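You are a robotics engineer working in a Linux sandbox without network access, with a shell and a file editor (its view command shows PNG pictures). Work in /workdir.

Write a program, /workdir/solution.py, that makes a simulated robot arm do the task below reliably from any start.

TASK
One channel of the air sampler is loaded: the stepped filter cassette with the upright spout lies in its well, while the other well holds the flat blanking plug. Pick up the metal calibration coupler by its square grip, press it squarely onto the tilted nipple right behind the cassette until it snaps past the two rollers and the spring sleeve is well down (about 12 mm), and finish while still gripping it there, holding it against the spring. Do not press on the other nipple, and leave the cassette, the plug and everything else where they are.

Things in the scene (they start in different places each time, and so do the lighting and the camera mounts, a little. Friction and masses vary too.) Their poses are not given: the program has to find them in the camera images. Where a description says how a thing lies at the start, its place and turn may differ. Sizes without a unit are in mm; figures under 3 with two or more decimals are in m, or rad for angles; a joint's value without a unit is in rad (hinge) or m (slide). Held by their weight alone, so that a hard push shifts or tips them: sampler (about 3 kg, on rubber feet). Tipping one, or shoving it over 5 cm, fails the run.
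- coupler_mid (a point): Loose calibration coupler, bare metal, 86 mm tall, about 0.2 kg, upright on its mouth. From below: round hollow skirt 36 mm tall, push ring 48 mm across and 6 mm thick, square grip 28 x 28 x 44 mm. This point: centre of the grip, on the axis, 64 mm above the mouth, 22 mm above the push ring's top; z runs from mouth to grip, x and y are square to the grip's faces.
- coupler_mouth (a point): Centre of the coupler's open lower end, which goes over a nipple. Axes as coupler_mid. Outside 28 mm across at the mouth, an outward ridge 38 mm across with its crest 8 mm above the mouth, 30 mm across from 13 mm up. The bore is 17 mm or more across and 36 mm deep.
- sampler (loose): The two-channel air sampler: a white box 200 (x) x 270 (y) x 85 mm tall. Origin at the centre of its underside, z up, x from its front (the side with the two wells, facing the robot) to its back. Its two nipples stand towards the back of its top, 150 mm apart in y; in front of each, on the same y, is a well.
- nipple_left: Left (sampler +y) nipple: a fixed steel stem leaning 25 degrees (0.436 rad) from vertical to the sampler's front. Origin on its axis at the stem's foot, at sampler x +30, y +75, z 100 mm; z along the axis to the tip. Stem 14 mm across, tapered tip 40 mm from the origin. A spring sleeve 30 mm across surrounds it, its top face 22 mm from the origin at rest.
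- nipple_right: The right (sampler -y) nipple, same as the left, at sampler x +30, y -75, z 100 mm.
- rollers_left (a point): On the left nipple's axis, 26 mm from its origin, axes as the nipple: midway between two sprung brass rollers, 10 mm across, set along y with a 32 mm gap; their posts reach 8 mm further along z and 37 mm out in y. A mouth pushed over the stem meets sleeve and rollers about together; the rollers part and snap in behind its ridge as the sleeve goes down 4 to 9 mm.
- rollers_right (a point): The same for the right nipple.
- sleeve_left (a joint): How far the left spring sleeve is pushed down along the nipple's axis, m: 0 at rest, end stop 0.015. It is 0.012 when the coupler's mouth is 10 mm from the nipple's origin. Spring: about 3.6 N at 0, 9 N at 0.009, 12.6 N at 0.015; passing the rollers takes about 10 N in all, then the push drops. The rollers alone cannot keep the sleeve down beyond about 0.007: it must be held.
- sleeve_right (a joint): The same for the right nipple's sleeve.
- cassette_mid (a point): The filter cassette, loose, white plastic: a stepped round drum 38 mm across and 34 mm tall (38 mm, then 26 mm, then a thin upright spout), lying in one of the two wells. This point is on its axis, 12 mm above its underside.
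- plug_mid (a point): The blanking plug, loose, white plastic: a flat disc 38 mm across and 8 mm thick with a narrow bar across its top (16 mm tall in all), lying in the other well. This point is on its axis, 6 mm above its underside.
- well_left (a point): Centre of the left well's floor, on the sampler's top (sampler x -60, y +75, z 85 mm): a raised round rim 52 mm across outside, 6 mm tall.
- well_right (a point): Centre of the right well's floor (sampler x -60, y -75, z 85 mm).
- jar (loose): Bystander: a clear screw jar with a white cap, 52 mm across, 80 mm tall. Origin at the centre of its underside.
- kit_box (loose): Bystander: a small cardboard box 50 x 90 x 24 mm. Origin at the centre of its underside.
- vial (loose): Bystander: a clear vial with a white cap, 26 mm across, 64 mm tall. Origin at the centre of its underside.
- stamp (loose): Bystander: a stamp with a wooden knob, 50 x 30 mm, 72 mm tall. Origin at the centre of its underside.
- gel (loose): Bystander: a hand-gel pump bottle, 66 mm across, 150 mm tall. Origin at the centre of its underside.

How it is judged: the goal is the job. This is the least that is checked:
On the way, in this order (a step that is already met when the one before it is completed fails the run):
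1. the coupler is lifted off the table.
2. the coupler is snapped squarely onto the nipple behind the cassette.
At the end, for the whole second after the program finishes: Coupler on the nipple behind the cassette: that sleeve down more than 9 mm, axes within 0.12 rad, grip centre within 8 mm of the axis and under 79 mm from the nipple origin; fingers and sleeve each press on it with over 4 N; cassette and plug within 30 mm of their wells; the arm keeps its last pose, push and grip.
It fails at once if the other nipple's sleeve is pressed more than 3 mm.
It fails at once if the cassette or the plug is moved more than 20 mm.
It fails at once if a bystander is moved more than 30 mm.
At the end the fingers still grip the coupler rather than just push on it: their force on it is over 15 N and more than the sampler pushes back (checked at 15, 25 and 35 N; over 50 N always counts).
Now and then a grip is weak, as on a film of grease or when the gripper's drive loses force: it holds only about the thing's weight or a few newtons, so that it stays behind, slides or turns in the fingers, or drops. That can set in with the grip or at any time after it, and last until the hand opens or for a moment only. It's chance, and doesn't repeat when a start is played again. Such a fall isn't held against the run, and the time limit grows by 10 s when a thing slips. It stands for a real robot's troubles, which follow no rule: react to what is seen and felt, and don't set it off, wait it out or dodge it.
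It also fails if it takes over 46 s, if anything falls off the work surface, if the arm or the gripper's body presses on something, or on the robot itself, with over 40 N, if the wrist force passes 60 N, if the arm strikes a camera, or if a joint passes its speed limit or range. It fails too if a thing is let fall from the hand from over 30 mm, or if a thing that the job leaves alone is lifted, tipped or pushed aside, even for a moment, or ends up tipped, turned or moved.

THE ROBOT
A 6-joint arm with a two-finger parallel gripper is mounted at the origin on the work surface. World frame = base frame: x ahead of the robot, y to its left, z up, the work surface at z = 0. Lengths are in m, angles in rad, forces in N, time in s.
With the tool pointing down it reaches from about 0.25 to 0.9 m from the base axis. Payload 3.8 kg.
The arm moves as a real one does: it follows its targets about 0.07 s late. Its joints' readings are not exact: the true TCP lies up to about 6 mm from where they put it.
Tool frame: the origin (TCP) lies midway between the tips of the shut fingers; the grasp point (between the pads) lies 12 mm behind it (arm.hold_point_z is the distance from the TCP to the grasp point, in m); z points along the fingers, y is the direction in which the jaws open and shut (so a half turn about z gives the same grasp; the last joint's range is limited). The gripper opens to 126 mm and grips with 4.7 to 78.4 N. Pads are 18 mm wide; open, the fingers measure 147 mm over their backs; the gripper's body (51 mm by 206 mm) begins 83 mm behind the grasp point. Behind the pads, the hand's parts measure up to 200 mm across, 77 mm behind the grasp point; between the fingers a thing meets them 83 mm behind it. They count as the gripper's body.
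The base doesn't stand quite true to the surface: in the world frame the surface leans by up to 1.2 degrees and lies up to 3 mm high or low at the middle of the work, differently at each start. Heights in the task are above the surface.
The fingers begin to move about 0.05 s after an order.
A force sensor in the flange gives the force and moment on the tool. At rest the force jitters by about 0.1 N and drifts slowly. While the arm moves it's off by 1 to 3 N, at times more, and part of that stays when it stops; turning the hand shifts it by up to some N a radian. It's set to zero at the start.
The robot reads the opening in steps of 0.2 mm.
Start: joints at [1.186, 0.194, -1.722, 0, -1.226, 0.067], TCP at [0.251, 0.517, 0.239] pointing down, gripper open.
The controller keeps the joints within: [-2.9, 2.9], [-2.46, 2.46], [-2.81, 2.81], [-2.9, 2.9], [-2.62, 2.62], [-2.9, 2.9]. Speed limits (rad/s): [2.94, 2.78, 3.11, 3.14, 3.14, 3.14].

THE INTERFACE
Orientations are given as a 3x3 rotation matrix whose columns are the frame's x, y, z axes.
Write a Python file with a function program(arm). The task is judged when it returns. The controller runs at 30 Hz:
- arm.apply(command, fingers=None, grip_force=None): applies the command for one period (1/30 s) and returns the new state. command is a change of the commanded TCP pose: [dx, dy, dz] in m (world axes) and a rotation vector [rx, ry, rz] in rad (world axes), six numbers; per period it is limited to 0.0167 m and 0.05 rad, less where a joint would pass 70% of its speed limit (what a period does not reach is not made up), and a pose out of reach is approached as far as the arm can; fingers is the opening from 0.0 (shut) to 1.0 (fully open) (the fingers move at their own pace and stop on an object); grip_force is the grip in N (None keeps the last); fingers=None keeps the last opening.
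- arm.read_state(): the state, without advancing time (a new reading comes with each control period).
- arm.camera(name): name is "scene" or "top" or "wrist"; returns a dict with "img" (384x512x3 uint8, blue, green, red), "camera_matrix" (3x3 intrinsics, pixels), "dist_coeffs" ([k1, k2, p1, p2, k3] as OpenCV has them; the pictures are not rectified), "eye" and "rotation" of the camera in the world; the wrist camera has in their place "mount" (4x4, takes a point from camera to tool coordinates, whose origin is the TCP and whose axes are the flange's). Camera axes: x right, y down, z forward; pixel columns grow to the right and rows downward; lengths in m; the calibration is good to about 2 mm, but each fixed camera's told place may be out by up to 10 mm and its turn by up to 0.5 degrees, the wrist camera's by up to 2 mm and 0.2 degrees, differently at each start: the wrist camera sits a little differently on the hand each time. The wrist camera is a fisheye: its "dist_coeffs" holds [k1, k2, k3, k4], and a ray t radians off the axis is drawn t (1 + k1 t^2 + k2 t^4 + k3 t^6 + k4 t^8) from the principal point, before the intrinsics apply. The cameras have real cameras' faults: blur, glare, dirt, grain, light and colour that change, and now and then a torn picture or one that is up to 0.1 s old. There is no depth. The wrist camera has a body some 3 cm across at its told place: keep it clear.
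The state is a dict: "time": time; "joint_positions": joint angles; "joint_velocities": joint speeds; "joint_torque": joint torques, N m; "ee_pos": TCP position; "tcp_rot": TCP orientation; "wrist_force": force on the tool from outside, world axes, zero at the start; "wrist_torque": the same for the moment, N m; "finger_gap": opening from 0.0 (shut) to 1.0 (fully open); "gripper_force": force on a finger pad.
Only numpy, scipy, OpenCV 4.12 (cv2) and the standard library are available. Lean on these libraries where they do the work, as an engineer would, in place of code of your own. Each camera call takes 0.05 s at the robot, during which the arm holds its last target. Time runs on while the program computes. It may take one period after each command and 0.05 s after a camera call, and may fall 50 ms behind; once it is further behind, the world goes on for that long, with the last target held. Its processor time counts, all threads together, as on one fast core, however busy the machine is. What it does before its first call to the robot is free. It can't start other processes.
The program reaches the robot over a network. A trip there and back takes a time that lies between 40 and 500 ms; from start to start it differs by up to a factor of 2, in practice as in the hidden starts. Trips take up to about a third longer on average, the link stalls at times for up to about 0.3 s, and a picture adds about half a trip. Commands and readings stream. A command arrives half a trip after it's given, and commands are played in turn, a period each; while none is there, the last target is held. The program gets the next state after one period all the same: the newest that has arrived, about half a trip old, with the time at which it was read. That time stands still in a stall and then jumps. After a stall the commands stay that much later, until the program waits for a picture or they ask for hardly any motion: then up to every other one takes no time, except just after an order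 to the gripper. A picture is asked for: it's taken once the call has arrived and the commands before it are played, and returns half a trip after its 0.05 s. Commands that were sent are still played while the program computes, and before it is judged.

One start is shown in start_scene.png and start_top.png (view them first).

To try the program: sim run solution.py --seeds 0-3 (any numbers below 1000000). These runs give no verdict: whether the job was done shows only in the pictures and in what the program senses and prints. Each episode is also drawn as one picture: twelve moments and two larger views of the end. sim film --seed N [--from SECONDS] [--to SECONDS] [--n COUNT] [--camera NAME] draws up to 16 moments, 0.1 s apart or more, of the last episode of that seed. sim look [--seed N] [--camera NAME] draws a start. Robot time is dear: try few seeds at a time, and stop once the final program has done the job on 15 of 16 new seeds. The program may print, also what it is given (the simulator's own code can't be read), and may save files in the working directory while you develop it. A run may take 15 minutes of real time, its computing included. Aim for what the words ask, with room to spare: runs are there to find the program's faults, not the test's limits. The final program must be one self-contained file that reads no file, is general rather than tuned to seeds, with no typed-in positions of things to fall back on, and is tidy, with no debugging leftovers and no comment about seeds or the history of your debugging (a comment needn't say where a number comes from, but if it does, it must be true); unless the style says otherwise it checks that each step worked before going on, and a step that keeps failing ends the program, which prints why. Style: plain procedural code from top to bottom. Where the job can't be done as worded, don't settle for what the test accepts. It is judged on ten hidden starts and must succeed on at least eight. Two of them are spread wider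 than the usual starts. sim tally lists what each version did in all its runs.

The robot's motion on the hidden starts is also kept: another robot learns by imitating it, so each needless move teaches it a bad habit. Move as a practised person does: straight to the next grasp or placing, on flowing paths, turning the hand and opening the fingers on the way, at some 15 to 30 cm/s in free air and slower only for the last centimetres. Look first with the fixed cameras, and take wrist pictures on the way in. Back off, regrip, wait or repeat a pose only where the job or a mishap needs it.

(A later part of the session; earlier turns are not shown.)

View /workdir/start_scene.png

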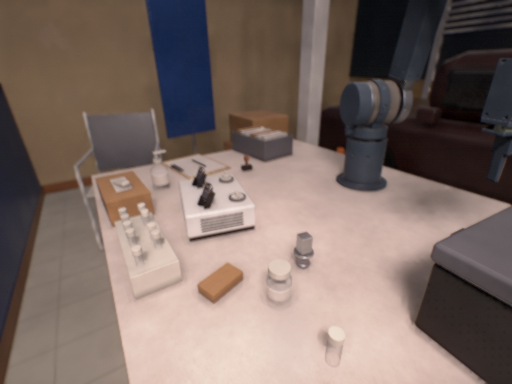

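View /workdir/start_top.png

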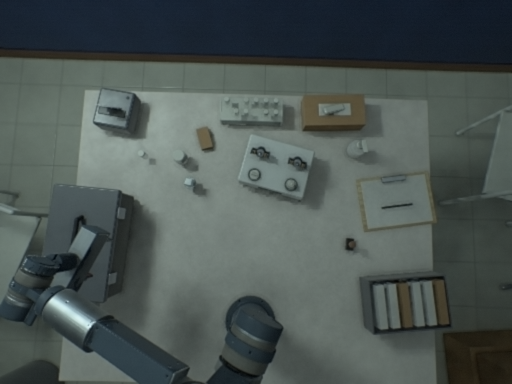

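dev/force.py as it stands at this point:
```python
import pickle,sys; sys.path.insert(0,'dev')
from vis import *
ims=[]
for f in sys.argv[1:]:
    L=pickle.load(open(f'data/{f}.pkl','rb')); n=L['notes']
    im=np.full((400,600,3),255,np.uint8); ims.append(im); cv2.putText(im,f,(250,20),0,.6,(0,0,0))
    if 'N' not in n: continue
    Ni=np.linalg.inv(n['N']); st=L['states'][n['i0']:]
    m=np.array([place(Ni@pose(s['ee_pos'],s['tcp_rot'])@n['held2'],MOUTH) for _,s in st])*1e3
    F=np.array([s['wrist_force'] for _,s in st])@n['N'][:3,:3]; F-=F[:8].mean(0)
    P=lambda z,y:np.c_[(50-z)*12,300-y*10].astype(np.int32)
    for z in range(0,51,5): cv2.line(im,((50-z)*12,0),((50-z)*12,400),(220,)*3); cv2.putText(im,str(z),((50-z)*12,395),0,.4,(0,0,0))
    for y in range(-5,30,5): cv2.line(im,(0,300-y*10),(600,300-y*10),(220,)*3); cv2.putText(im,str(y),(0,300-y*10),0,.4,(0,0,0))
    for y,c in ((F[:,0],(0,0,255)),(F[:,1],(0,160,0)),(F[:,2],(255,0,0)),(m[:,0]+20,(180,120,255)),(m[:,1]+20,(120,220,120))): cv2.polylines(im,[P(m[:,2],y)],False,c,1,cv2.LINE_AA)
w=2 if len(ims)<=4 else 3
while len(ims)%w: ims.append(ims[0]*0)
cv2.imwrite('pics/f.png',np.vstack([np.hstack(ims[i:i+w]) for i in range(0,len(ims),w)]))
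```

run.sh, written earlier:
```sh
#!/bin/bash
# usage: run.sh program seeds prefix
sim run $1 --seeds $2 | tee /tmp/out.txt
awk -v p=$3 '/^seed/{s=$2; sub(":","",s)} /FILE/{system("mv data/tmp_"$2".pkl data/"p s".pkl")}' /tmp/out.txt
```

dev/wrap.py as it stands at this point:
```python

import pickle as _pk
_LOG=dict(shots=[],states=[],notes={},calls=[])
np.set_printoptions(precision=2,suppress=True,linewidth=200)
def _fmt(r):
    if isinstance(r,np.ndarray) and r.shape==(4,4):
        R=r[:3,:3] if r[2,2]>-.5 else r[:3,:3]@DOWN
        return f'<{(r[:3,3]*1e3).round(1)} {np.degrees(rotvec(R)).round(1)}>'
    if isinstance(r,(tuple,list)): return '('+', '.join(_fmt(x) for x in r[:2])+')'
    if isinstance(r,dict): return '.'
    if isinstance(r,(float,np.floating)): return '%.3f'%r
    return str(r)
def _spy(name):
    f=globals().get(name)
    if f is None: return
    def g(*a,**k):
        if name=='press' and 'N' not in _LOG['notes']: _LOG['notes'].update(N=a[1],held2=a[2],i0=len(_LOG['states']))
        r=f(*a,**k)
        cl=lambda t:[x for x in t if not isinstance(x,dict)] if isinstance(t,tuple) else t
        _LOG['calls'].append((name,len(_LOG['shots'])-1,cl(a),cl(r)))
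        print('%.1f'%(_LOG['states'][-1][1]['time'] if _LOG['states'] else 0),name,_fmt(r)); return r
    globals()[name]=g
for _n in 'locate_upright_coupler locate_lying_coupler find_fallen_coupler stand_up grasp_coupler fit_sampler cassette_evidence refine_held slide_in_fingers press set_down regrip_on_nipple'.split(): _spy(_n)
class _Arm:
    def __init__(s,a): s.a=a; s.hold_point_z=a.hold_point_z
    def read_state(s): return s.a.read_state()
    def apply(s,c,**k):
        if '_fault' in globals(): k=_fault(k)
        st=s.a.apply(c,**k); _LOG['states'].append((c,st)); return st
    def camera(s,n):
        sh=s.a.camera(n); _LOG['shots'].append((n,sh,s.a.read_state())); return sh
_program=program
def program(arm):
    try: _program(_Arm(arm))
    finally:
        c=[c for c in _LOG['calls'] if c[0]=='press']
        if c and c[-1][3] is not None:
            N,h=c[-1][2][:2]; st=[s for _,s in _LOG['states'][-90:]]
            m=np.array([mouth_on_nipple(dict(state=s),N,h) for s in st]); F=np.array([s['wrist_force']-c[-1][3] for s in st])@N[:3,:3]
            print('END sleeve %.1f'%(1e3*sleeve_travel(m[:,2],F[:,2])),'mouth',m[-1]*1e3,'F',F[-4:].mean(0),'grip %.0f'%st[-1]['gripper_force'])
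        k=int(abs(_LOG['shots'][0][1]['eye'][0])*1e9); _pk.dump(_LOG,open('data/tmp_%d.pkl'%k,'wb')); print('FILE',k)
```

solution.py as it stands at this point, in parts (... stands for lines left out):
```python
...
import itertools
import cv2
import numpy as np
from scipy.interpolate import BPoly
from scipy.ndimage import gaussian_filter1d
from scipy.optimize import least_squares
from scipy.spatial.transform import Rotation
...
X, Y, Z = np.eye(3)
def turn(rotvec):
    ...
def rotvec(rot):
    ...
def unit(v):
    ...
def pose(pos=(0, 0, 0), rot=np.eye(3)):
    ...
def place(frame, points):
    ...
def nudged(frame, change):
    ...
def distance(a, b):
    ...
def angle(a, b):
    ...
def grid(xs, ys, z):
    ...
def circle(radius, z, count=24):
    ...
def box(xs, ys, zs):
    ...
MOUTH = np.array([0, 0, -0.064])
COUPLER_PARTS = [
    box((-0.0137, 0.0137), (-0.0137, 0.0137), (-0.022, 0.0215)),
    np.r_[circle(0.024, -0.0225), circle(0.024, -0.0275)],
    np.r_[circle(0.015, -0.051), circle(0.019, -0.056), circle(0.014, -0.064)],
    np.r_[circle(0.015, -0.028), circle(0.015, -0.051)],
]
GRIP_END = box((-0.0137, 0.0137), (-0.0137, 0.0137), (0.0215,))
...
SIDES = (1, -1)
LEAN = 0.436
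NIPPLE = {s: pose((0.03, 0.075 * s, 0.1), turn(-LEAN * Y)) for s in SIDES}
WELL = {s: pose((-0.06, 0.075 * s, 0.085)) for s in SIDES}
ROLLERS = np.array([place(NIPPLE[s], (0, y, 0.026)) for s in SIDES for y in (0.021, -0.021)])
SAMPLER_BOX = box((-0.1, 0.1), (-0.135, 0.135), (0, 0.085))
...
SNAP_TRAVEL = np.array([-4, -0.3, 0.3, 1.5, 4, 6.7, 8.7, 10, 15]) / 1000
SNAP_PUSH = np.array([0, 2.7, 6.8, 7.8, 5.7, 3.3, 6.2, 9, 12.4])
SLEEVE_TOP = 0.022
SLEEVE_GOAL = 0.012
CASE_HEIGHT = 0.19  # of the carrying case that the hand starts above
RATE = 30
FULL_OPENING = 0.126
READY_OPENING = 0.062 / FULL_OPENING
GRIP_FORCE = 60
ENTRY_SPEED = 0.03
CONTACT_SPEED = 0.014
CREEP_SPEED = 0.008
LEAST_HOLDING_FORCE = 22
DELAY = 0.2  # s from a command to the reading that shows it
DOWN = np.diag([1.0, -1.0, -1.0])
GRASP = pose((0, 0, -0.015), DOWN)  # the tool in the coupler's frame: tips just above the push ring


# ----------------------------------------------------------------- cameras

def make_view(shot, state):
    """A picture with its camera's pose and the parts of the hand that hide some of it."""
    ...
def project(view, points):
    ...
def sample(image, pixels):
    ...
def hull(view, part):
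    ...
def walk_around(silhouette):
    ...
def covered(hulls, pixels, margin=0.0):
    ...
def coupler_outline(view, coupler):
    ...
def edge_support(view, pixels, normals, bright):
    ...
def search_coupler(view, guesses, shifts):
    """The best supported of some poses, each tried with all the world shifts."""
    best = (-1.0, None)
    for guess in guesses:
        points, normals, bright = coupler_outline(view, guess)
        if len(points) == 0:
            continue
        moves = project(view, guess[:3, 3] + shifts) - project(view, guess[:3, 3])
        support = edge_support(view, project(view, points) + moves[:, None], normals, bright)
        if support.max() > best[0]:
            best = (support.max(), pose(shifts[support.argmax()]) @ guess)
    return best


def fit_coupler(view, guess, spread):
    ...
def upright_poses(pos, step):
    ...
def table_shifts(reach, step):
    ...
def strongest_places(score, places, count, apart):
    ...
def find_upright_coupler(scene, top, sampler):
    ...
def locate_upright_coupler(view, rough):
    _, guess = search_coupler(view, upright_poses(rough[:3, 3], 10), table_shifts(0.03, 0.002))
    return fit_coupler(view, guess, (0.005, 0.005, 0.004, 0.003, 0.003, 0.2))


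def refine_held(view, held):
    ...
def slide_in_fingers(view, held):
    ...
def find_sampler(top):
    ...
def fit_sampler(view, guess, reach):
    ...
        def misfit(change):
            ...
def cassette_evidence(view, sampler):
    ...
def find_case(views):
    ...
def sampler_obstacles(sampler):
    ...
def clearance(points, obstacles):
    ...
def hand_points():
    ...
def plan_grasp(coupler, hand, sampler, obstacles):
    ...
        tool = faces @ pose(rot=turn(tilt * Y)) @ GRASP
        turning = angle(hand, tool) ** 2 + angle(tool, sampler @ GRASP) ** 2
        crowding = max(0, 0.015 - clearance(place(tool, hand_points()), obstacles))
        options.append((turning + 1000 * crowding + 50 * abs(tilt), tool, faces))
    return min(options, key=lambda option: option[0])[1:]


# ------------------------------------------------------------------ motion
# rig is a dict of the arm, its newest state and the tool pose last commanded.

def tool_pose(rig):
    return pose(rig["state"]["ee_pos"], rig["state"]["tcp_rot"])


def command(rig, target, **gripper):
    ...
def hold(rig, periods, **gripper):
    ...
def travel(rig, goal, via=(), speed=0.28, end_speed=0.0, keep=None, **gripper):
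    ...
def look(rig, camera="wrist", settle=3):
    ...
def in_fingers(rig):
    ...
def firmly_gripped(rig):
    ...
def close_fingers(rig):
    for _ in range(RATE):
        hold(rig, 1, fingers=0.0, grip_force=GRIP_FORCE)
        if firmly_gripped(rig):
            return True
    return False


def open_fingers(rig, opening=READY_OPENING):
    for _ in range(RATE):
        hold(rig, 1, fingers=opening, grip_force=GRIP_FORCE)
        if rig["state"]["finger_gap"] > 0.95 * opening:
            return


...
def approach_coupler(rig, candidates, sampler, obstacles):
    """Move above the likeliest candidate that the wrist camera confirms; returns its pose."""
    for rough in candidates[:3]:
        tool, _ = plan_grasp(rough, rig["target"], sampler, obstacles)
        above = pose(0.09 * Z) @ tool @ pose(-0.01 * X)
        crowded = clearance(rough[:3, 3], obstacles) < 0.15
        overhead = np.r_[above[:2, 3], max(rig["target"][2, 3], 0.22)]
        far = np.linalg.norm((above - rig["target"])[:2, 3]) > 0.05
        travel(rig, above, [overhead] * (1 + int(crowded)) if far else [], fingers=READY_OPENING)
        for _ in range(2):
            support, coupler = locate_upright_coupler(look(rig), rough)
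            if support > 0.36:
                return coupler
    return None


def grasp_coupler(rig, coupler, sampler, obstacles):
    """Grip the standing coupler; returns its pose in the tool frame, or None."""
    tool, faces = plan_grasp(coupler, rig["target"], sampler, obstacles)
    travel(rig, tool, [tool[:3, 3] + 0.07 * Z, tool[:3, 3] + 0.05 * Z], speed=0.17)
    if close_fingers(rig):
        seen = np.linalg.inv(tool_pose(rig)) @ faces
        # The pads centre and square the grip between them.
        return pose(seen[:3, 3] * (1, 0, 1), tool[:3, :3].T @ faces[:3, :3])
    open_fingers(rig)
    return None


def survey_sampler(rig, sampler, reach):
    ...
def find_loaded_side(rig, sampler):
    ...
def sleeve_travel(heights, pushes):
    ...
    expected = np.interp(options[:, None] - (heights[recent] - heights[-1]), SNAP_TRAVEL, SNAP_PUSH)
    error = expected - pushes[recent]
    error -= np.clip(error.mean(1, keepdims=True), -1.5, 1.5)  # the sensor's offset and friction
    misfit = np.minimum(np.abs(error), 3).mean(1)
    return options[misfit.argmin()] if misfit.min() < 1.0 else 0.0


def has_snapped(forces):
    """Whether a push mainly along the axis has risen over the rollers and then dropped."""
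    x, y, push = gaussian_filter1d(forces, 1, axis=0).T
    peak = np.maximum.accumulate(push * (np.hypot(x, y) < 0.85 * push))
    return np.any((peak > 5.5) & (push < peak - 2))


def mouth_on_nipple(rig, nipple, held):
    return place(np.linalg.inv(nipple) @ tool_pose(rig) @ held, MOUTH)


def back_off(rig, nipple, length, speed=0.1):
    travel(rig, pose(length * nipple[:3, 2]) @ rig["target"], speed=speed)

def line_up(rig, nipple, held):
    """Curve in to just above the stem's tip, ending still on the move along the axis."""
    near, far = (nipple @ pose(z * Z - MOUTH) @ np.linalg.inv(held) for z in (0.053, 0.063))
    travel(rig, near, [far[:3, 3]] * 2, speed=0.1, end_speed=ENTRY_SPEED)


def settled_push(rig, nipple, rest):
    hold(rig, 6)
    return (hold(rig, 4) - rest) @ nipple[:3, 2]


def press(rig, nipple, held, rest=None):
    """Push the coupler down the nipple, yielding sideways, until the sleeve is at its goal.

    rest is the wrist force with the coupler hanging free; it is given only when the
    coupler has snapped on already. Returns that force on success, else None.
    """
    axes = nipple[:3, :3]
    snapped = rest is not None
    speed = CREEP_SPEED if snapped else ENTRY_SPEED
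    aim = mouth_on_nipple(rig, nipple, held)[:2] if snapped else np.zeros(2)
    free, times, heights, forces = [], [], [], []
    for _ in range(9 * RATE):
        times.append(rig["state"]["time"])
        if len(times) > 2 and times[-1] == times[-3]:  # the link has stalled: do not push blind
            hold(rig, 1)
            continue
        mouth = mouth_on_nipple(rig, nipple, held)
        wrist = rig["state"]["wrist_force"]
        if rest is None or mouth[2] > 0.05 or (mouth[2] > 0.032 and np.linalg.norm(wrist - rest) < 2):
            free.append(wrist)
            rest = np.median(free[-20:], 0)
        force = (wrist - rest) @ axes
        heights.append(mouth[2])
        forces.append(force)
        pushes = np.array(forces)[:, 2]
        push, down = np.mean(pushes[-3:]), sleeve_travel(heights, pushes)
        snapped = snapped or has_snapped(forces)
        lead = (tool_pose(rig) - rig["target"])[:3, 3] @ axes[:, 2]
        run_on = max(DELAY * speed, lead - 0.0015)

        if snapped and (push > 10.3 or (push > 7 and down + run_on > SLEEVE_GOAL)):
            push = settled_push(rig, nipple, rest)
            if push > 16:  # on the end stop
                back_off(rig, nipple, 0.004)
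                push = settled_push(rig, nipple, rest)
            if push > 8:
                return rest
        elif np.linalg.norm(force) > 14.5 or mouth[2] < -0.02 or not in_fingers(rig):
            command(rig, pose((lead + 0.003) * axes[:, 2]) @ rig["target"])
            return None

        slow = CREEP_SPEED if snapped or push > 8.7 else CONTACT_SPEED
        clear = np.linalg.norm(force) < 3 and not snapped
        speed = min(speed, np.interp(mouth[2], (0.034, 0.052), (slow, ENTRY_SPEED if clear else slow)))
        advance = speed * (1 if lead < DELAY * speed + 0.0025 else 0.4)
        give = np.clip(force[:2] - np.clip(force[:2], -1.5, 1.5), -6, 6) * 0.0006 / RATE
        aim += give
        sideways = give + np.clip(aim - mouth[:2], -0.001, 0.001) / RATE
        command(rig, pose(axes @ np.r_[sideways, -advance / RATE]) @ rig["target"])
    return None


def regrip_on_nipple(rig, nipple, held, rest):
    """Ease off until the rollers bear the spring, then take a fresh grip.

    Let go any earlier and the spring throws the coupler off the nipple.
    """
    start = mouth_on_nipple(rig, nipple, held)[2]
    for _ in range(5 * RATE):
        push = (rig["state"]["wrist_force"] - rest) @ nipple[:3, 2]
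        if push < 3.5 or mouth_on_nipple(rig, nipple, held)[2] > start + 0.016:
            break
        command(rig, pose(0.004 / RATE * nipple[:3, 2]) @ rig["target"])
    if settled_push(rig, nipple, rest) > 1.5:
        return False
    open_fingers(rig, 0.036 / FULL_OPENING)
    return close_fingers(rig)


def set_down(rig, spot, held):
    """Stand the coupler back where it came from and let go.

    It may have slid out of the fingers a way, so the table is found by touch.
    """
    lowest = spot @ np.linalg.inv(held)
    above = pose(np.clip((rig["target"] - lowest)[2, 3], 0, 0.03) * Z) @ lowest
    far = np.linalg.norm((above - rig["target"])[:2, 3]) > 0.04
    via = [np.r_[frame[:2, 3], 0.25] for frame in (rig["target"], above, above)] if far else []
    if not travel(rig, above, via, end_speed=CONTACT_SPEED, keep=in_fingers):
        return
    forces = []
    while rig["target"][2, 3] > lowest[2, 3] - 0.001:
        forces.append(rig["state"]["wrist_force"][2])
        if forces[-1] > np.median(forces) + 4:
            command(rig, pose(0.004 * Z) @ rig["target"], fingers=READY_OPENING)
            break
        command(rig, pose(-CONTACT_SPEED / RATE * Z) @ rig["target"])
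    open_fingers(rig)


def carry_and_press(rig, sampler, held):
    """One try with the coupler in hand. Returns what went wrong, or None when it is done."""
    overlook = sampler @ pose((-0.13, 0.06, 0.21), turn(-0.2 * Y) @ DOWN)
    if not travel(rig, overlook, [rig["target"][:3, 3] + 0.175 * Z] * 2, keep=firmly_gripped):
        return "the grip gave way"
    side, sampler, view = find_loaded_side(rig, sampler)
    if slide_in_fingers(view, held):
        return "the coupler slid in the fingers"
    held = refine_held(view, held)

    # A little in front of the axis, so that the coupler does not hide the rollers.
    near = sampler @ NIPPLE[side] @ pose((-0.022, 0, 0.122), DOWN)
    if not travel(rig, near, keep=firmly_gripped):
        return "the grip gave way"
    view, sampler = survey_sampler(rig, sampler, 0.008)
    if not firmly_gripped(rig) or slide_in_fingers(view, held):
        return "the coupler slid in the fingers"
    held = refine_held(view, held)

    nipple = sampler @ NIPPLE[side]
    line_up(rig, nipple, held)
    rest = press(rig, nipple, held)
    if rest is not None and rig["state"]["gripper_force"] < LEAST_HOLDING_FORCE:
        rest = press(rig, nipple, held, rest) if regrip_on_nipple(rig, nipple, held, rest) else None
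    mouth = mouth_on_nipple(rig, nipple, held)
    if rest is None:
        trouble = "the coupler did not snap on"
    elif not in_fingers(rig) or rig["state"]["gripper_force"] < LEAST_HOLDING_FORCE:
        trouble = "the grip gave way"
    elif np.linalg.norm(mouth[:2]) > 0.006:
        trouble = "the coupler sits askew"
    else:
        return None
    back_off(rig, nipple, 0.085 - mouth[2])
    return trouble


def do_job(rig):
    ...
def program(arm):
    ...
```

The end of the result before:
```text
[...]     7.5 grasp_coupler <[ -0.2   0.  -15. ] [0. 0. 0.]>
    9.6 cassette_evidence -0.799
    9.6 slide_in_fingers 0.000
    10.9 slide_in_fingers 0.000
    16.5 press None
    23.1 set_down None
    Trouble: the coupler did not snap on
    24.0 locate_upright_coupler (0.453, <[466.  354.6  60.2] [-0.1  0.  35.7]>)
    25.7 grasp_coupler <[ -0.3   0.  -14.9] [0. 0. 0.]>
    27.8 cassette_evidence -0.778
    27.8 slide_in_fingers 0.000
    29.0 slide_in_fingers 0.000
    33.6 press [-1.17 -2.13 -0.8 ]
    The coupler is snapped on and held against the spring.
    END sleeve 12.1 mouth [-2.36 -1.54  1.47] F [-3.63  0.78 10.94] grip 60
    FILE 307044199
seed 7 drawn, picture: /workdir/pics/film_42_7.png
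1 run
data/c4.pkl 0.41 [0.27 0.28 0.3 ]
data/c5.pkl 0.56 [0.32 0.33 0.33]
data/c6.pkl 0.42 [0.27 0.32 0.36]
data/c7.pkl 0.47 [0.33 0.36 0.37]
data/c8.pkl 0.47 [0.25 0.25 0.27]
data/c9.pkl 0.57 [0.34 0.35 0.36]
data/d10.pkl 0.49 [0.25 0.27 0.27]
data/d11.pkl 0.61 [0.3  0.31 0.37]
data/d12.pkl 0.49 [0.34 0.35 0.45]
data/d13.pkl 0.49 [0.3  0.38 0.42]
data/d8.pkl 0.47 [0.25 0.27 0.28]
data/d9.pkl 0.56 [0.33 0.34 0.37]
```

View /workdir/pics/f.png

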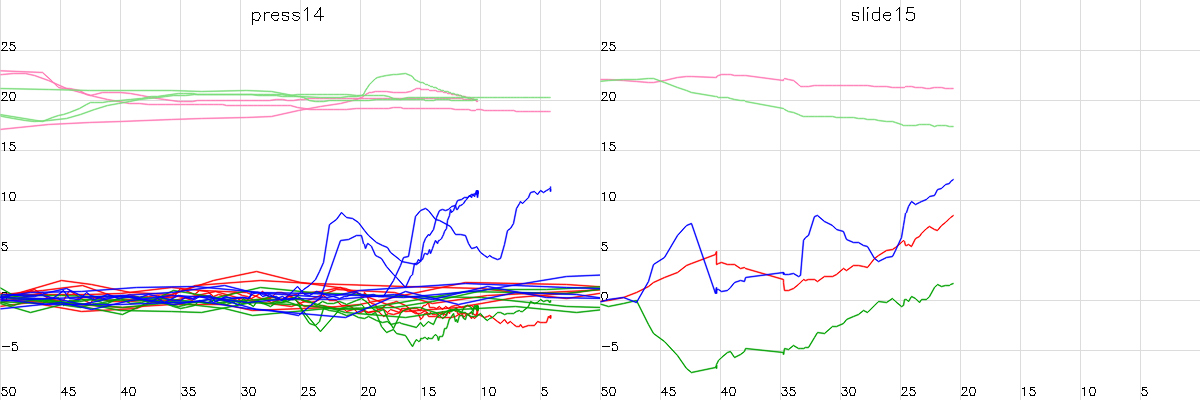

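```bash
cd /workdir; python3 - <<'E'
import pickle,numpy as np,cv2,glob
from solution import *
np.set_printoptions(precision=1,suppress=True)
for f,a,b,st in(('stay7',12,17.2,3),('press14',23.2,25.4,3)):
  L=pickle.load(open(f'data/{f}.pkl','rb')); n=L['notes']; T=L['shots'][0][2]['ee_pos']+np.cumsum([c[:3] for c,_ in L['states']],0)
  for c in L['calls']:
    if c[0]=='fit_sampler': print(c[3][:3,3]*1e3,np.degrees(rotvec(c[3][:3,:3])))
    if c[0]=='refine_held': print('   held',c[3][:3,3]*1e3)
  for (c,s),t in list(zip(L['states'],T))[::st]:
    if a<s['time']<b: print(s['time'],mouth_on_nipple(dict(state=s),n['N'],n['held2'])*1e3,'lead',(s['ee_pos']-t)@n['N'][:3,:3]*1e3,round(s['finger_gap']*126,1),round(s['gripper_force'],1),s['wrist_force']@n['N'][:3,:3])
E
```

```text
[574.1 -42.1  -3.2] [ 0.  -0.  -9.8]
   held [ -0.3   0.2 -15. ]
[573.7 -38.3  -2.4] [ 0.3 -0.  -9.7]
   held [ -0.4   0.4 -15. ]
[575.2 -41.9  -3.8] [ 0.  -0.  -9.7]
   held [ -0.2   0.3 -14.9]
[575.1 -38.7  -2.9] [ 0.4 -0.  -9.3]
   held [ -0.3   0.5 -14.9]
12.0417 [ 2.5  0.3 59.6] lead [2.1 0.2 9.4] 27.8 59.6 [-0.7 -1.7 -1. ]
12.1417 [ 1.7  0.8 55.4] lead [1.5 0.7 7.6] 27.8 59.6 [-1.4 -2.  -0.6]
12.2417 [ 2.2  1.  53.6] lead [2.1 1.  8.8] 27.8 59.6 [-1.  -2.1 -0.6]
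12.3417 [ 2.8  1.1 52.9] lead [2.7 1.1 9.4] 27.8 59.6 [-1.3 -2.1 -0.4]
12.4417 [ 3.1  1.1 52.1] lead [3.1 1.3 9.7] 27.8 59.6 [-1.8 -2.4 -0.2]
12.5417 [ 3.5  1.2 50. ] lead [3.5 1.5 8.8] 27.8 59.6 [-1.5 -2.5 -0.5]
12.625 [ 3.2  1.3 47.3] lead [3.3 1.6 7.7] 27.8 59.6 [-0.9 -1.2 -0.5]
12.75 [ 1.9  1.3 44.5] lead [2.3 1.8 6.9] 27.8 59.6 [-1.  -2.  -0.4]
12.8417 [ 1.1  1.3 43.4] lead [1.6 1.9 7.1] 27.8 59.6 [-1.  -1.9 -0.4]
12.9417 [ 0.8  1.3 42.3] lead [1.4 2.  6.9] 27.8 59.6 [-1.3 -2.2 -0.2]
13.05 [ 0.8  1.4 40.7] lead [1.5 2.1 6.6] 27.8 59.6 [-1.2 -2.1 -0.1]
13.1417 [ 0.7  1.5 38.8] lead [1.4 2.3 5.8] 27.8 59.6 [-1.4 -2.4 -0.3]
13.225 [ 0.   1.5 37.1] lead [0.9 2.4 5.9] 27.8 59.6 [-1.5 -2.5 -0.6]
13.3333 [-0.2  1.5 36.1] lead [0.7 2.5 5.9] 27.8 59.6 [-1.1 -2.6 -0.2]
13.45 [ 0.2  1.6 35.1] lead [1.  2.7 5.5] 27.8 59.6 [-0.8 -2.5 -0.1]
13.55 [ 0.1  1.5 33.7] lead [0.9 2.7 5. ] 27.8 59.6 [-1.2 -2.5 -0.4]
13.6417 [-0.1  0.8 32.2] lead [0.8 2.1 4.6] 27.8 59.6 [-1.4 -2.2 -0.5]
13.7417 [-0.4  0.  30.9] lead [0.5 1.5 4.7] 27.8 59.6 [-1.3 -2.6 -0.7]
13.8333 [-0.4 -0.4 30.3] lead [0.4 1.  5.6] 27.8 59.6 [-1.1 -2.3 -0.3]
13.9417 [-0.2 -0.6 29.6] lead [0.5 0.7 5.3] 27.8 59.6 [-1.4 -2.2 -0.5]
14.0417 [-0.4 -0.5 28.4] lead [0.3 0.8 5.1] 27.8 59.6 [-1.5 -2.4 -0.7]
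14.1417 [-0.6 -0.6 27. ] lead [0.1 0.7 5. ] 27.8 59.6 [-1.3 -2.3 -0.3]
14.2333 [-1.  -0.6 25.6] lead [-0.3  0.6  5. ] 27.8 59.6 [-1.8 -2.8  0.1]
14.3417 [-1.4 -0.6 24.6] lead [-0.8  0.6  5.4] 27.8 59.6 [-2.3 -3.4  1.2]
14.45 [-1.6 -0.6 23.8] lead [-1.1  0.5  5.2] 27.8 59.6 [-4.2 -4.1  2.7]
14.5417 [-1.8 -0.5 22.6] lead [-1.3  0.5  5.1] 27.8 59.6 [-4.7 -4.7  0.3]
14.6417 [-1.9 -0.5 20.9] lead [-1.4  0.5  4.8] 27.8 59.6 [-4.5 -4.6 -0.2]
14.7417 [-2.1 -0.4 19.4] lead [-1.5  0.6  4.7] 27.8 59.6 [-3.8 -4.4  0.1]
14.8417 [-2.1 -0.4 18.5] lead [-1.6  0.6  5.2] 27.8 59.6 [-3.1 -5.3  0.5]
14.95 [-2.1 -0.4 17.7] lead [-1.6  0.7  5.2] 27.8 59.6 [-3.5 -7.   1.8]
15.0417 [-2.1 -0.4 16.4] lead [-1.7  0.9  5.1] 27.8 59.7 [-3.3 -7.8  2.8]
15.15 [-2.2 -0.3 14.8] lead [-1.8  1.2  4.9] 27.8 59.7 [-2.7 -8.2  3. ]
15.2167 [-2.1 -0.3 13.9] lead [-1.9  1.6  5.4] 27.8 59.7 [-2.7 -9.4  6.5]
15.35 [-2.1 -0.3 12.6] lead [-1.9  2.1  4.9] 27.8 59.7 [ -3.8 -11.2   6.7]
15.4417 [-2.1 -0.2 11.6] lead [-2.   2.6  5.3] 27.8 59.7 [ -4.  -10.2   7. ]
15.55 [-2.1 -0.5 10.2] lead [-2.   2.7  5. ] 27.8 59.6 [-4.  -7.5  5.9]
15.6417 [-2.1 -0.9  8.9] lead [-2.   2.7  4.8] 27.8 59.6 [-3.6 -5.   3.5]
15.7417 [-2.  -1.2  7.9] lead [-1.9  2.4  5.2] 27.8 59.6 [-4.6 -2.3  2.5]
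15.85 [-1.8 -1.8  6.7] lead [-1.6  1.9  5.1] 27.8 59.6 [-6.4  0.3  4.1]
15.9417 [-1.7 -2.3  5.7] lead [-1.3  1.4  5.2] 27.8 59.6 [-7.1  1.2  8.6]
16.025 [-1.7 -2.6  4.8] lead [-1.   0.9  5.1] 27.8 59.6 [-7.7  0.3 10.1]
16.1417 [-1.7 -2.8  3.3] lead [-0.7  0.5  4. ] 27.8 59.6 [-8.1  0.4 11. ]
16.2417 [-1.7 -2.9  2.1] lead [-0.4  0.3  3.5] 27.8 59.6 [-7.8 -0.1 11.3]
16.3333 [-1.7 -2.9  1.1] lead [0.  0.1 3.4] 27.8 59.6 [-8.1 -0.1 11.8]
16.4417 [-1.7 -2.8  0.4] lead [0.4 0.  3.5] 27.8 59.6 [-7.7 -0.4 12.3]
16.5417 [-1.6 -2.8  0.2] lead [ 0.7 -0.1 -3.1] 27.8 59.6 [-9.  -0.2 12.9]
16.625 [-1.6 -2.8 -0.1] lead [ 0.8 -0.1 -3.8] 27.8 59.6 [-9.9 -0.5 13.2]
16.7417 [-1.5 -2.8 -0.9] lead [ 0.8 -0.  -7.5] 27.8 59.6 [-10.6  -1.   20.1]
16.8417 [-1.4 -2.8 -1.2] lead [  0.9  -0.  -14.7] 27.8 59.6 [-13.   -1.4  32.9]
16.9417 [-1.  -2.8 -0.1] lead [  1.3  -0.  -22.9] 27.8 59.6 [-14.2  -1.3   8.4]
17.0417 [ 0.1 -2.8  2.5] lead [  2.3  -0.  -30.1] 27.8 59.6 [-11.   -1.5   6.7]
17.1417 [ 0.1 -2.9  6. ] lead [  2.3  -0.1 -36.4] 27.8 59.6 [-9.3  0.8  1. ]
[ 492.6 -169.2   -4.4] [-0.  -0.  12.1]
   held [ -0.3  -0.  -15.6]
[ 493.6 -169.    -4.3] [-0.1 -0.  12.1]
   held [ -0.4   0.2 -15.6]
[ 492.5 -169.5   -4.8] [-0.1 -0.  12.2]
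   held [  0.2   0.  -15.2]
[ 493.9 -168.7   -4.6] [-0.2 -0.  12.2]
   held [  0.2  -0.  -15.2]
23.25 [ 102.   246.8 -165.1] lead [-0.8 -0.  -0.5] 57.1 0.0 [0.3 0.1 0.5]
23.35 [ 102.6  246.6 -165.1] lead [-0.3 -0.2 -0.5] 37.6 3.5 [ 5.6 -1.   4.8]
23.45 [ 103.2  246.5 -165.2] lead [ 0.2 -0.3 -0.6] 27.6 76.5 [ 8.8  3.2 17.6]
23.55 [ 103.2  246.5 -165.2] lead [-1.  -0.3 -3.1] 27.6 76.4 [ 8.7  3.  16.8]
23.65 [ 103.2  246.5 -165.2] lead [ -6.   -0.2 -13.8] 27.6 76.4 [ 8.5  3.  17. ]
23.75 [ 104.2  246.5 -163.5] lead [-14.4  -0.1 -32.5] 27.6 73.9 [ 0.1  0.3 -4. ]
23.8417 [ 107.3  246.2 -152.1] lead [-22.    0.3 -46. ] 27.6 73.8 [-1.2  0.6 -3.6]
23.95 [ 117.7  246.  -128.2] lead [-21.3   2.1 -47.7] 27.6 73.9 [-1.6 -0.  -2. ]
24.05 [ 127.7  246.8 -102.4] lead [-17.2   7.9 -48.1] 27.6 73.9 [-0.7  0.8 -3.3]
24.1333 [135.6 245.6 -80.7] lead [ -7.2  17.  -51.3] 27.6 73.9 [-1.5  0.8 -4.4]
24.25 [147.5 239.6 -49.5] lead [ 14.5  25.7 -40. ] 27.6 73.9 [ 1.8  1.6 -1.8]
24.3333 [147.4 230.3 -28.9] lead [ 28.8  33.  -35. ] 27.6 73.9 [ 0.5  0.6 -0.8]
24.4417 [134.4 213.3  -7.6] lead [ 32.5  33.1 -26.6] 27.6 73.9 [ 0.5  0.4 -0.3]
24.55 [114.  194.4   9.4] lead [ 29.9  31.4 -21.1] 27.6 73.9 [-0.5  1.7 -0.6]
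24.65 [ 95.5 176.8  22. ] lead [ 29.6  31.2 -19. ] 27.6 73.9 [ 0.1 -0.2 -1.9]
24.7417 [ 79.3 160.8  32.1] lead [ 31.8  32.6 -18.7] 27.6 73.9 [-0.1  0.8 -1.8]
24.85 [ 59.7 141.8  43.2] lead [ 30.7  31.1 -17. ] 27.6 73.9 [ 0.5 -0.1 -2.4]
24.9417 [ 42.8 125.8  52.1] lead [ 32.5  32.5 -17.2] 27.6 73.9 [ 0.9  0.8 -2.6]
25.05 [ 22.7 106.8  62.2] lead [ 31.1  31.  -16. ] 27.8 43.4 [ 1.   0.3 -2.4]
25.1417 [ 5.6 90.7 70.6] lead [ 28.1  28.  -14.2] 27.8 32.0 [-0.6 -0.9 -1.5]
25.25 [-14.   72.4  80.1] lead [15.2 16.4 -8. ] 27.8 31.8 [-1.2  0.8 -3.1]
25.35 [-26.4  60.4  86.2] lead [ 3.1  5.2 -2.5] 27.8 31.8 [-1.9 -1.1 -2.4]
25.3833 [-28.6  58.2  87.5] lead [-2.6  1.7 -4.8] 27.8 31.8 [-2.9 -1.2 -2.4]
```

```bash
cd /workdir; python3 - <<'E'
s=open('solution.py').read()
def rep(a,b):
    global s
    assert a in s,a
    s=s.replace(a,b)
a=s.index("def regrip_on_nipple"); b=s.index("def set_down"); s=s[:a]+s[b:]
rep('''    rest = press(rig, nipple, held)
    if rest is not None and rig["state"]["gripper_force"] < LEAST_HOLDING_FORCE:
        rest = press(rig, nipple, held, rest) if regrip_on_nipple(rig, nipple, held, rest) else None
    mouth = mouth_on_nipple(rig, nipple, held)
    if rest is None:''','''    load = press(rig, nipple, held)
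    mouth = mouth_on_nipple(rig, nipple, held)
    if load is None:''')
rep("elif np.linalg.norm(mouth[:2]) > 0.006:","elif np.linalg.norm(mouth[:2]) > 0.006 or np.linalg.norm(load[:2]) > 9:")
a=s.index("def has_snapped"); b=s.index("def mouth_on_nipple")
s=s[:a]+'''def has_snapped(forces, sleeve):
    """Whether the push has risen over the rollers and then dropped.

    Slipping off the stem's tip drops it too, but with a large side load and off the curve.
    """
    x, y, push = gaussian_filter1d(forces, 1, axis=0).T
    peak = np.maximum.accumulate(push * ((np.hypot(x, y) < 0.85 * push) | (sleeve > 0.005)))
    return np.any((peak > 5.5) & (push < peak - 2))


'''+s[b:]
a=s.index("def settled_push"); b=s.index("    free, times, heights")
s=s[:a]+'''def settled_force(rig):
    hold(rig, 6)
    return hold(rig, 4)


def press(rig, nipple, held):
    """Push the coupler down the nipple, yielding sideways, until the sleeve is at its goal.

    Returns the load then held, in the nipple's axes, or None if it did not snap on.
    """
    axes = nipple[:3, :3]
    snapped, speed, aim, rest = False, ENTRY_SPEED, np.zeros(2), None
'''+s[b:]
rep('''            push = settled_push(rig, nipple, rest)
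            if push > 16:  # on the end stop
                back_off(rig, nipple, 0.004)
                push = settled_push(rig, nipple, rest)
            if push > 8:
                return rest
        elif np.linalg.norm(force) > 14.5''','''            load = (settled_force(rig) - rest) @ axes
            if load[2] > 16:  # on the end stop
                back_off(rig, nipple, 0.004)
                load = (settled_force(rig) - rest) @ axes
            if load[2] > 8:
                return load
        elif np.abs(force).max() > 14''')
rep("advance = speed * (1 if lead < DELAY * speed + 0.0025 else 0.4)","advance = speed * np.interp(lead - DELAY * speed, (0.002, 0.004), (1, 0.4))")
rep("-6, 6) * 0.0006 / RATE","-6, 6) * 0.0008 / RATE")
rep("GRASP = pose((0, 0, -0.015), DOWN)  # the tool in the coupler's frame: tips just above the push ring","GRASP = pose((0, 0, -0.013), DOWN)  # the tool in the coupler's frame")
rep('''def open_fingers(rig, opening=READY_OPENING):''','def open_fingers(rig):')
rep("fingers=opening, grip_force=GRIP_FORCE)","fingers=READY_OPENING)"); rep("0.95 * opening","0.8 * READY_OPENING")
rep('''    _, guess = search_coupler(view, upright_poses(rough[:3, 3], 10), table_shifts(0.03, 0.002))
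''','''    """The standing coupler near a rough pose in a wrist picture, as (support, pose)."""
    guesses = upright_poses(rough[:3, 3] * (1, 1, 0) - MOUTH, 10)
    _, guess = search_coupler(view, guesses, table_shifts(0.034, 0.002))
''')
rep("    best = (-1.0, None)\n","    best = (0.0, guesses[0])\n")
rep('''        above = pose(0.09 * Z) @ tool @ pose(-0.01 * X)
        crowded = clearance(rough[:3, 3], obstacles) < 0.15
        overhead = np.r_[above[:2, 3], max(rig["target"][2, 3], 0.22)]
        far = np.linalg.norm((above - rig["target"])[:2, 3]) > 0.05
        travel(rig, above, [overhead] * (1 + int(crowded)) if far else [], fingers=READY_OPENING)
''','''        above = plan_look(tool, rig["target"], obstacles)
        here = rig["target"][:3, 3]
        if here[2] < above[2, 3] - 0.02:
            via = [np.r_[here[:2], above[2, 3]]] * 2
        else:
            crowded = clearance(above[:3, 3], obstacles) < 0.17
            via = [np.r_[above[:2, 3], max(here[2], 0.22)]] * (2 if crowded else 1)
        travel(rig, above, via, fingers=READY_OPENING)
''')
rep('''# ------------------------------------------------------------------ motion''','''def plan_look(grasp, hand, obstacles):
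    """A pose on the way to the grasp from which to picture the coupler.

    Where there is room the camera sees it slantwise only in the jaws' direction, so that an
    error in the table's height becomes an error that the closing fingers take out.
    """
    options = []
    for back, aside, penalty in ((0.06, 0.05, 0), (0.06, -0.05, 0), (0.04, 0, 0.06), (0.01, 0, 0.5)):
        tool = pose(0.085 * Z) @ grasp @ pose((-back, aside, 0))
        crowding = max(0, 0.03 - clearance(place(tool, hand_points()), obstacles))
        options.append((distance(hand, tool) + penalty + 1000 * crowding, tool))
    return min(options, key=lambda option: option[0])[1]


# ------------------------------------------------------------------ motion''')
rep("[tool[:3, 3] + 0.07 * Z, tool[:3, 3] + 0.05 * Z], speed=0.17)","[tool[:3, 3] + 0.075 * Z, tool[:3, 3] + 0.06 * Z], speed=0.2)")
open('solution.py','w').write(s)
w=open('dev/wrap.py').read()
w=w.replace("F=np.array([s['wrist_force']-c[-1][3] for s in st])@N[:3,:3]","F=np.array([s['wrist_force'] for s in st])@N[:3,:3]; F+=c[-1][3]-F[-4:].mean(0)")
open('dev/wrap.py','w').write(w)
E
cat > dev/t7.py <<'E'
# offline: swept clearance of approach + grasp + carry over synthetic starts, with a fake arm
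import sys; sys.path.insert(0,'.')
import solution as S
from solution import *
rng=np.random.default_rng(0); case=[(pose((.485,.495,.19),turn(-.07*Z)),(-.45,-.01,-.19),(.008,.3,.005))]
res=[]
for i in range(300):
    C=pose((rng.uniform(.28,.68),rng.uniform(.14,.45),.064),turn(rng.uniform(0,1.57)*Z)); Sm=pose((rng.uniform(.47,.7),rng.uniform(-.25,.03),0),turn(rng.uniform(-.4,.4)*Z))
    ob=case+sampler_obstacles(Sm)
    if clearance(C[:3,3],ob)<.07: continue
    path=[]
    def cmd(rig,t,**k): rig['target']=t; path.append(t)
    S.command=cmd; S.look=lambda r:None; S.locate_upright_coupler=lambda v,r:(1,C); S.close_fingers=lambda r:False; S.open_fingers=lambda r:None
    rig=dict(target=pose((.251,.517,.237),turn(1.119*Z)@DOWN))
    approach_coupler(rig,[pose(rng.normal(0,.008,3)*[1,1,0])@C@pose(rot=turn(rng.normal(0,.2)*Z))],Sm,ob); n0=len(path); grasp_coupler(rig,C,Sm,ob); n=len(path)
    held=np.linalg.inv(path[-1])@C
    travel(rig,Sm@pose((-0.13,0.06,0.21),turn(-0.2*Y)@DOWN),[rig["target"][:3,3]+0.175*Z]*2)
    cl=[clearance(place(t,hand_points()),ob) for t in path]
    tips=box((-.009,0,.009),(-.04,-.031,.031,.04),(0,))
    ft=min(max(np.hypot(*p[:2])-.02,p[2]-.022) for t in path[:n] for p in place(np.linalg.inv(C)@t,tips))
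    res.append((min(cl[:n0]),min(cl[n0:n]),min(cl[n:]),ft,min(clearance(place(t@held,COUPLER_PARTS[2]),ob) for t in path[n:]),*C[:2,3],clearance(C[:3,3],ob)))
res=np.array(res); np.set_printoptions(precision=3,suppress=True); print(len(res),res.min(0)); print(res[np.argsort(res[:,:3].min(1))[:10]])
E
python3 dev/t7.py;  cat solution.py dev/wrap.py > dev/p3.py; dev/run.sh dev/p3.py 4-7 e | grep -v 'drawn\|slide_in.*0.000'; python3 dev/force.py e{4..7}
```

View /workdir/pics/f.png

```text
250 [ 0.022 -0.008  0.004  0.009  0.023  0.282  0.141  0.07 ]
[[ 0.022 -0.008  0.007  0.009  0.071  0.419  0.399  0.09 ]
 [ 0.04   0.004  0.038  0.01   0.071  0.527  0.391  0.09 ]
 [ 0.041  0.012  0.004  0.01   0.063  0.461  0.404  0.082]
 [ 0.025  0.01   0.005  0.011  0.065  0.292  0.415  0.084]
 [ 0.041  0.011  0.011  0.01   0.054  0.304  0.425  0.073]
 [ 0.037  0.013  0.013  0.01   0.072  0.405  0.375  0.116]
 [ 0.04   0.013  0.013  0.01   0.072  0.587  0.421  0.099]
 [ 0.034  0.015  0.013  0.01   0.072  0.285  0.397  0.102]
 [ 0.039  0.016  0.014  0.011  0.072  0.504  0.378  0.105]
 [ 0.041  0.016  0.016  0.01   0.059  0.307  0.419  0.078]]
seed 4: stopped at 8.19 s: the program stopped with an error, or used up its computing time (8.19 s, 0.42 s of it while the program computed)
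  peaks (forces smoothed over 0.04 s; joint_speed as a share of its limit): {'wrist_N': 6.05, 'joint_speed': 0.27}
  printed:
    Traceback (most recent call last):
      File "/workdir/dev/p3.py", line 839, in program
        try: _program(_Arm(arm))
             ~~~~~~~~^^^^^^^^^^^
      File "/workdir/dev/p3.py", line 803, in program
        do_job(rig)
        ~~~~~~^^^^^
      File "/workdir/dev/p3.py", line 788, in do_job
        trouble = carry_and_press(rig, sampler, held)
      File "/workdir/dev/p3.py", line 750, in carry_and_press
        load = press(rig, nipple, held)
      File "/workdir/dev/p3.py", line 823, in g
        r=f(*a,**k)
      File "/workdir/dev/p3.py", line 682, in press
        snapped = snapped or has_snapped(forces)
                             ~~~~~~~~~~~^^^^^^^^
    TypeError: has_snapped() missing 1 required positional argument: 'sleeve'
    2.3 locate_upright_coupler (0.451, <[446.3 312.8  62.8] [-0.   0.  47.2]>)
    4.0 grasp_coupler <[ -1.1   0.  -12.9] [0. 0. 0.]>
    5.9 fit_sampler <[564.1 -35.2  -3.4] [ -0.1   0.  -14.3]>
    5.9 cassette_evidence -0.889
    5.9 refine_held <[ -1.   -0.1 -12.9] [0. 0. 0.]>
    7.2 fit_sampler <[565.5 -32.6  -5.1] [ -0.1   0.  -14.2]>
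    7.2 refine_held <[ -1.2  -0.  -12.9] [0. 0. 0.]>
    FILE 344190393
seed 5: stopped at 8.38 s: the program stopped with an error, or used up its computing time (8.38 s, 0.4 s of it while the program computed)
  peaks (forces smoothed over 0.04 s; joint_speed as a share of its limit): {'wrist_N': 3.94, 'joint_speed': 0.35}
  printed:
    Traceback (most recent call last):
      File "/workdir/dev/p3.py", line 839, in program
        try: _program(_Arm(arm))
             ~~~~~~~~^^^^^^^^^^^
      File "/workdir/dev/p3.py", line 803, in program
        do_job(rig)
        ~~~~~~^^^^^
      File "/workdir/dev/p3.py", line 788, in do_job
        trouble = carry_and_press(rig, sampler, held)
      File "/workdir/dev/p3.py", line 750, in carry_and_press
        load = press(rig, nipple, held)
      File "/workdir/dev/p3.py", line 823, in g
        r=f(*a,**k)
      File "/workdir/dev/p3.py", line 682, in press
        snapped = snapped or has_snapped(forces)
                             ~~~~~~~~~~~^^^^^^^^
    TypeError: has_snapped() missing 1 required positional argument: 'sleeve'
    3.0 locate_upright_coupler (0.561, <[547.9 228.6  65.1] [ 0.1  0.1 65.3]>)
    4.8 grasp_coupler <[ -0.8  -0.  -12.7] [0. 0. 0.]>
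    6.5 fit_sampler <[518.3  -0.8  -6.5] [ 0.1 -0.  -7.8]>
    6.5 cassette_evidence 0.529
    6.5 refine_held <[ -0.9  -0.1 -12.7] [0. 0. 0.]>
    7.5 fit_sampler <[518.1   1.9  -6.7] [ 0.1 -0.  -7.8]>
    7.5 refine_held <[ -0.8  -0.1 -12.7] [0. 0. 0.]>
    FILE 337500712
seed 6: stopped at 8.88 s: the program stopped with an error, or used up its computing time (8.88 s, 0.39 s of it while the program computed)
  peaks (forces smoothed over 0.04 s; joint_speed as a share of its limit): {'wrist_N': 4.12, 'joint_speed': 0.34}
  printed:
    Traceback (most recent call last):
      File "/workdir/dev/p3.py", line 839, in program
        try: _program(_Arm(arm))
             ~~~~~~~~^^^^^^^^^^^
      File "/workdir/dev/p3.py", line 803, in program
        do_job(rig)
        ~~~~~~^^^^^
      File "/workdir/dev/p3.py", line 788, in do_job
        trouble = carry_and_press(rig, sampler, held)
      File "/workdir/dev/p3.py", line 750, in carry_and_press
        load = press(rig, nipple, held)
      File "/workdir/dev/p3.py", line 823, in g
        r=f(*a,**k)
      File "/workdir/dev/p3.py", line 682, in press
        snapped = snapped or has_snapped(forces)
                             ~~~~~~~~~~~^^^^^^^^
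    TypeError: has_snapped() missing 1 required positional argument: 'sleeve'
    2.9 locate_upright_coupler (0.386, <[543.4 428.2  64.2] [-0.  -0.  41.3]>)
    4.5 grasp_coupler <[ -0.2  -0.  -13.9] [0. 0. 0.]>
    7.0 fit_sampler <[647.3 -82.4  -4.7] [ 0.1 -0.  -4.7]>
    7.0 cassette_evidence 0.407
    7.0 refine_held <[ -0.3   0.1 -14. ] [0. 0. 0.]>
    8.0 fit_sampler <[647.6 -81.7  -3.1] [ 0.3 -0.  -4.3]>
    8.0 refine_held <[ -0.3   0.2 -14. ] [0. 0. 0.]>
    FILE 383353257
seed 7: stopped at 8.85 s: the program stopped with an error, or used up its computing time (8.85 s, 0.4 s of it while the program computed)
  peaks (forces smoothed over 0.04 s; joint_speed as a share of its limit): {'wrist_N': 5.66, 'joint_speed': 0.21}
  printed:
    Traceback (most recent call last):
      File "/workdir/dev/p3.py", line 839, in program
        try: _program(_Arm(arm))
             ~~~~~~~~^^^^^^^^^^^
      File "/workdir/dev/p3.py", line 803, in program
        do_job(rig)
        ~~~~~~^^^^^
      File "/workdir/dev/p3.py", line 788, in do_job
        trouble = carry_and_press(rig, sampler, held)
      File "/workdir/dev/p3.py", line 750, in carry_and_press
        load = press(rig, nipple, held)
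      File "/workdir/dev/p3.py", line 823, in g
        r=f(*a,**k)
      File "/workdir/dev/p3.py", line 682, in press
        snapped = snapped or has_snapped(forces)
                             ~~~~~~~~~~~^^^^^^^^
    TypeError: has_snapped() missing 1 required positional argument: 'sleeve'
    2.7 locate_upright_coupler (0.558, <[469.5 356.6  64.7] [-0.1 -0.  31.7]>)
    4.5 grasp_coupler <[ -1.1   0.  -12.7] [0. 0. 0.]>
    6.6 fit_sampler <[573.9 -41.4  -3.9] [  0.  -0. -10.]>
    6.6 cassette_evidence -0.684
    6.6 refine_held <[ -1.6  -0.1 -12.7] [0. 0. 0.]>
    7.9 fit_sampler <[573.8 -38.5  -2.4] [ 0.4 -0.  -9.5]>
    7.9 refine_held <[ -2.    0.  -12.7] [0. 0. 0.]>
    FILE 307044199
4 run
Traceback (most recent call last):
  File "/workdir/dev/force.py", line 10, in <module>
    F=np.array([s['wrist_force'] for _,s in st])@n['N'][:3,:3]; F-=F[:8].mean(0)
      ~~~~~~~~~~~~~~~~~~~~~~~~~~~~~~~~~~~~~~~~~~^~~~~~~~~~~~~~
ValueError: matmul: Input operand 1 has a mismatch in its core dimension 0, with gufunc signature (n?,k),(k,m?)->(n?,m?) (size 3 is different from 0)
```

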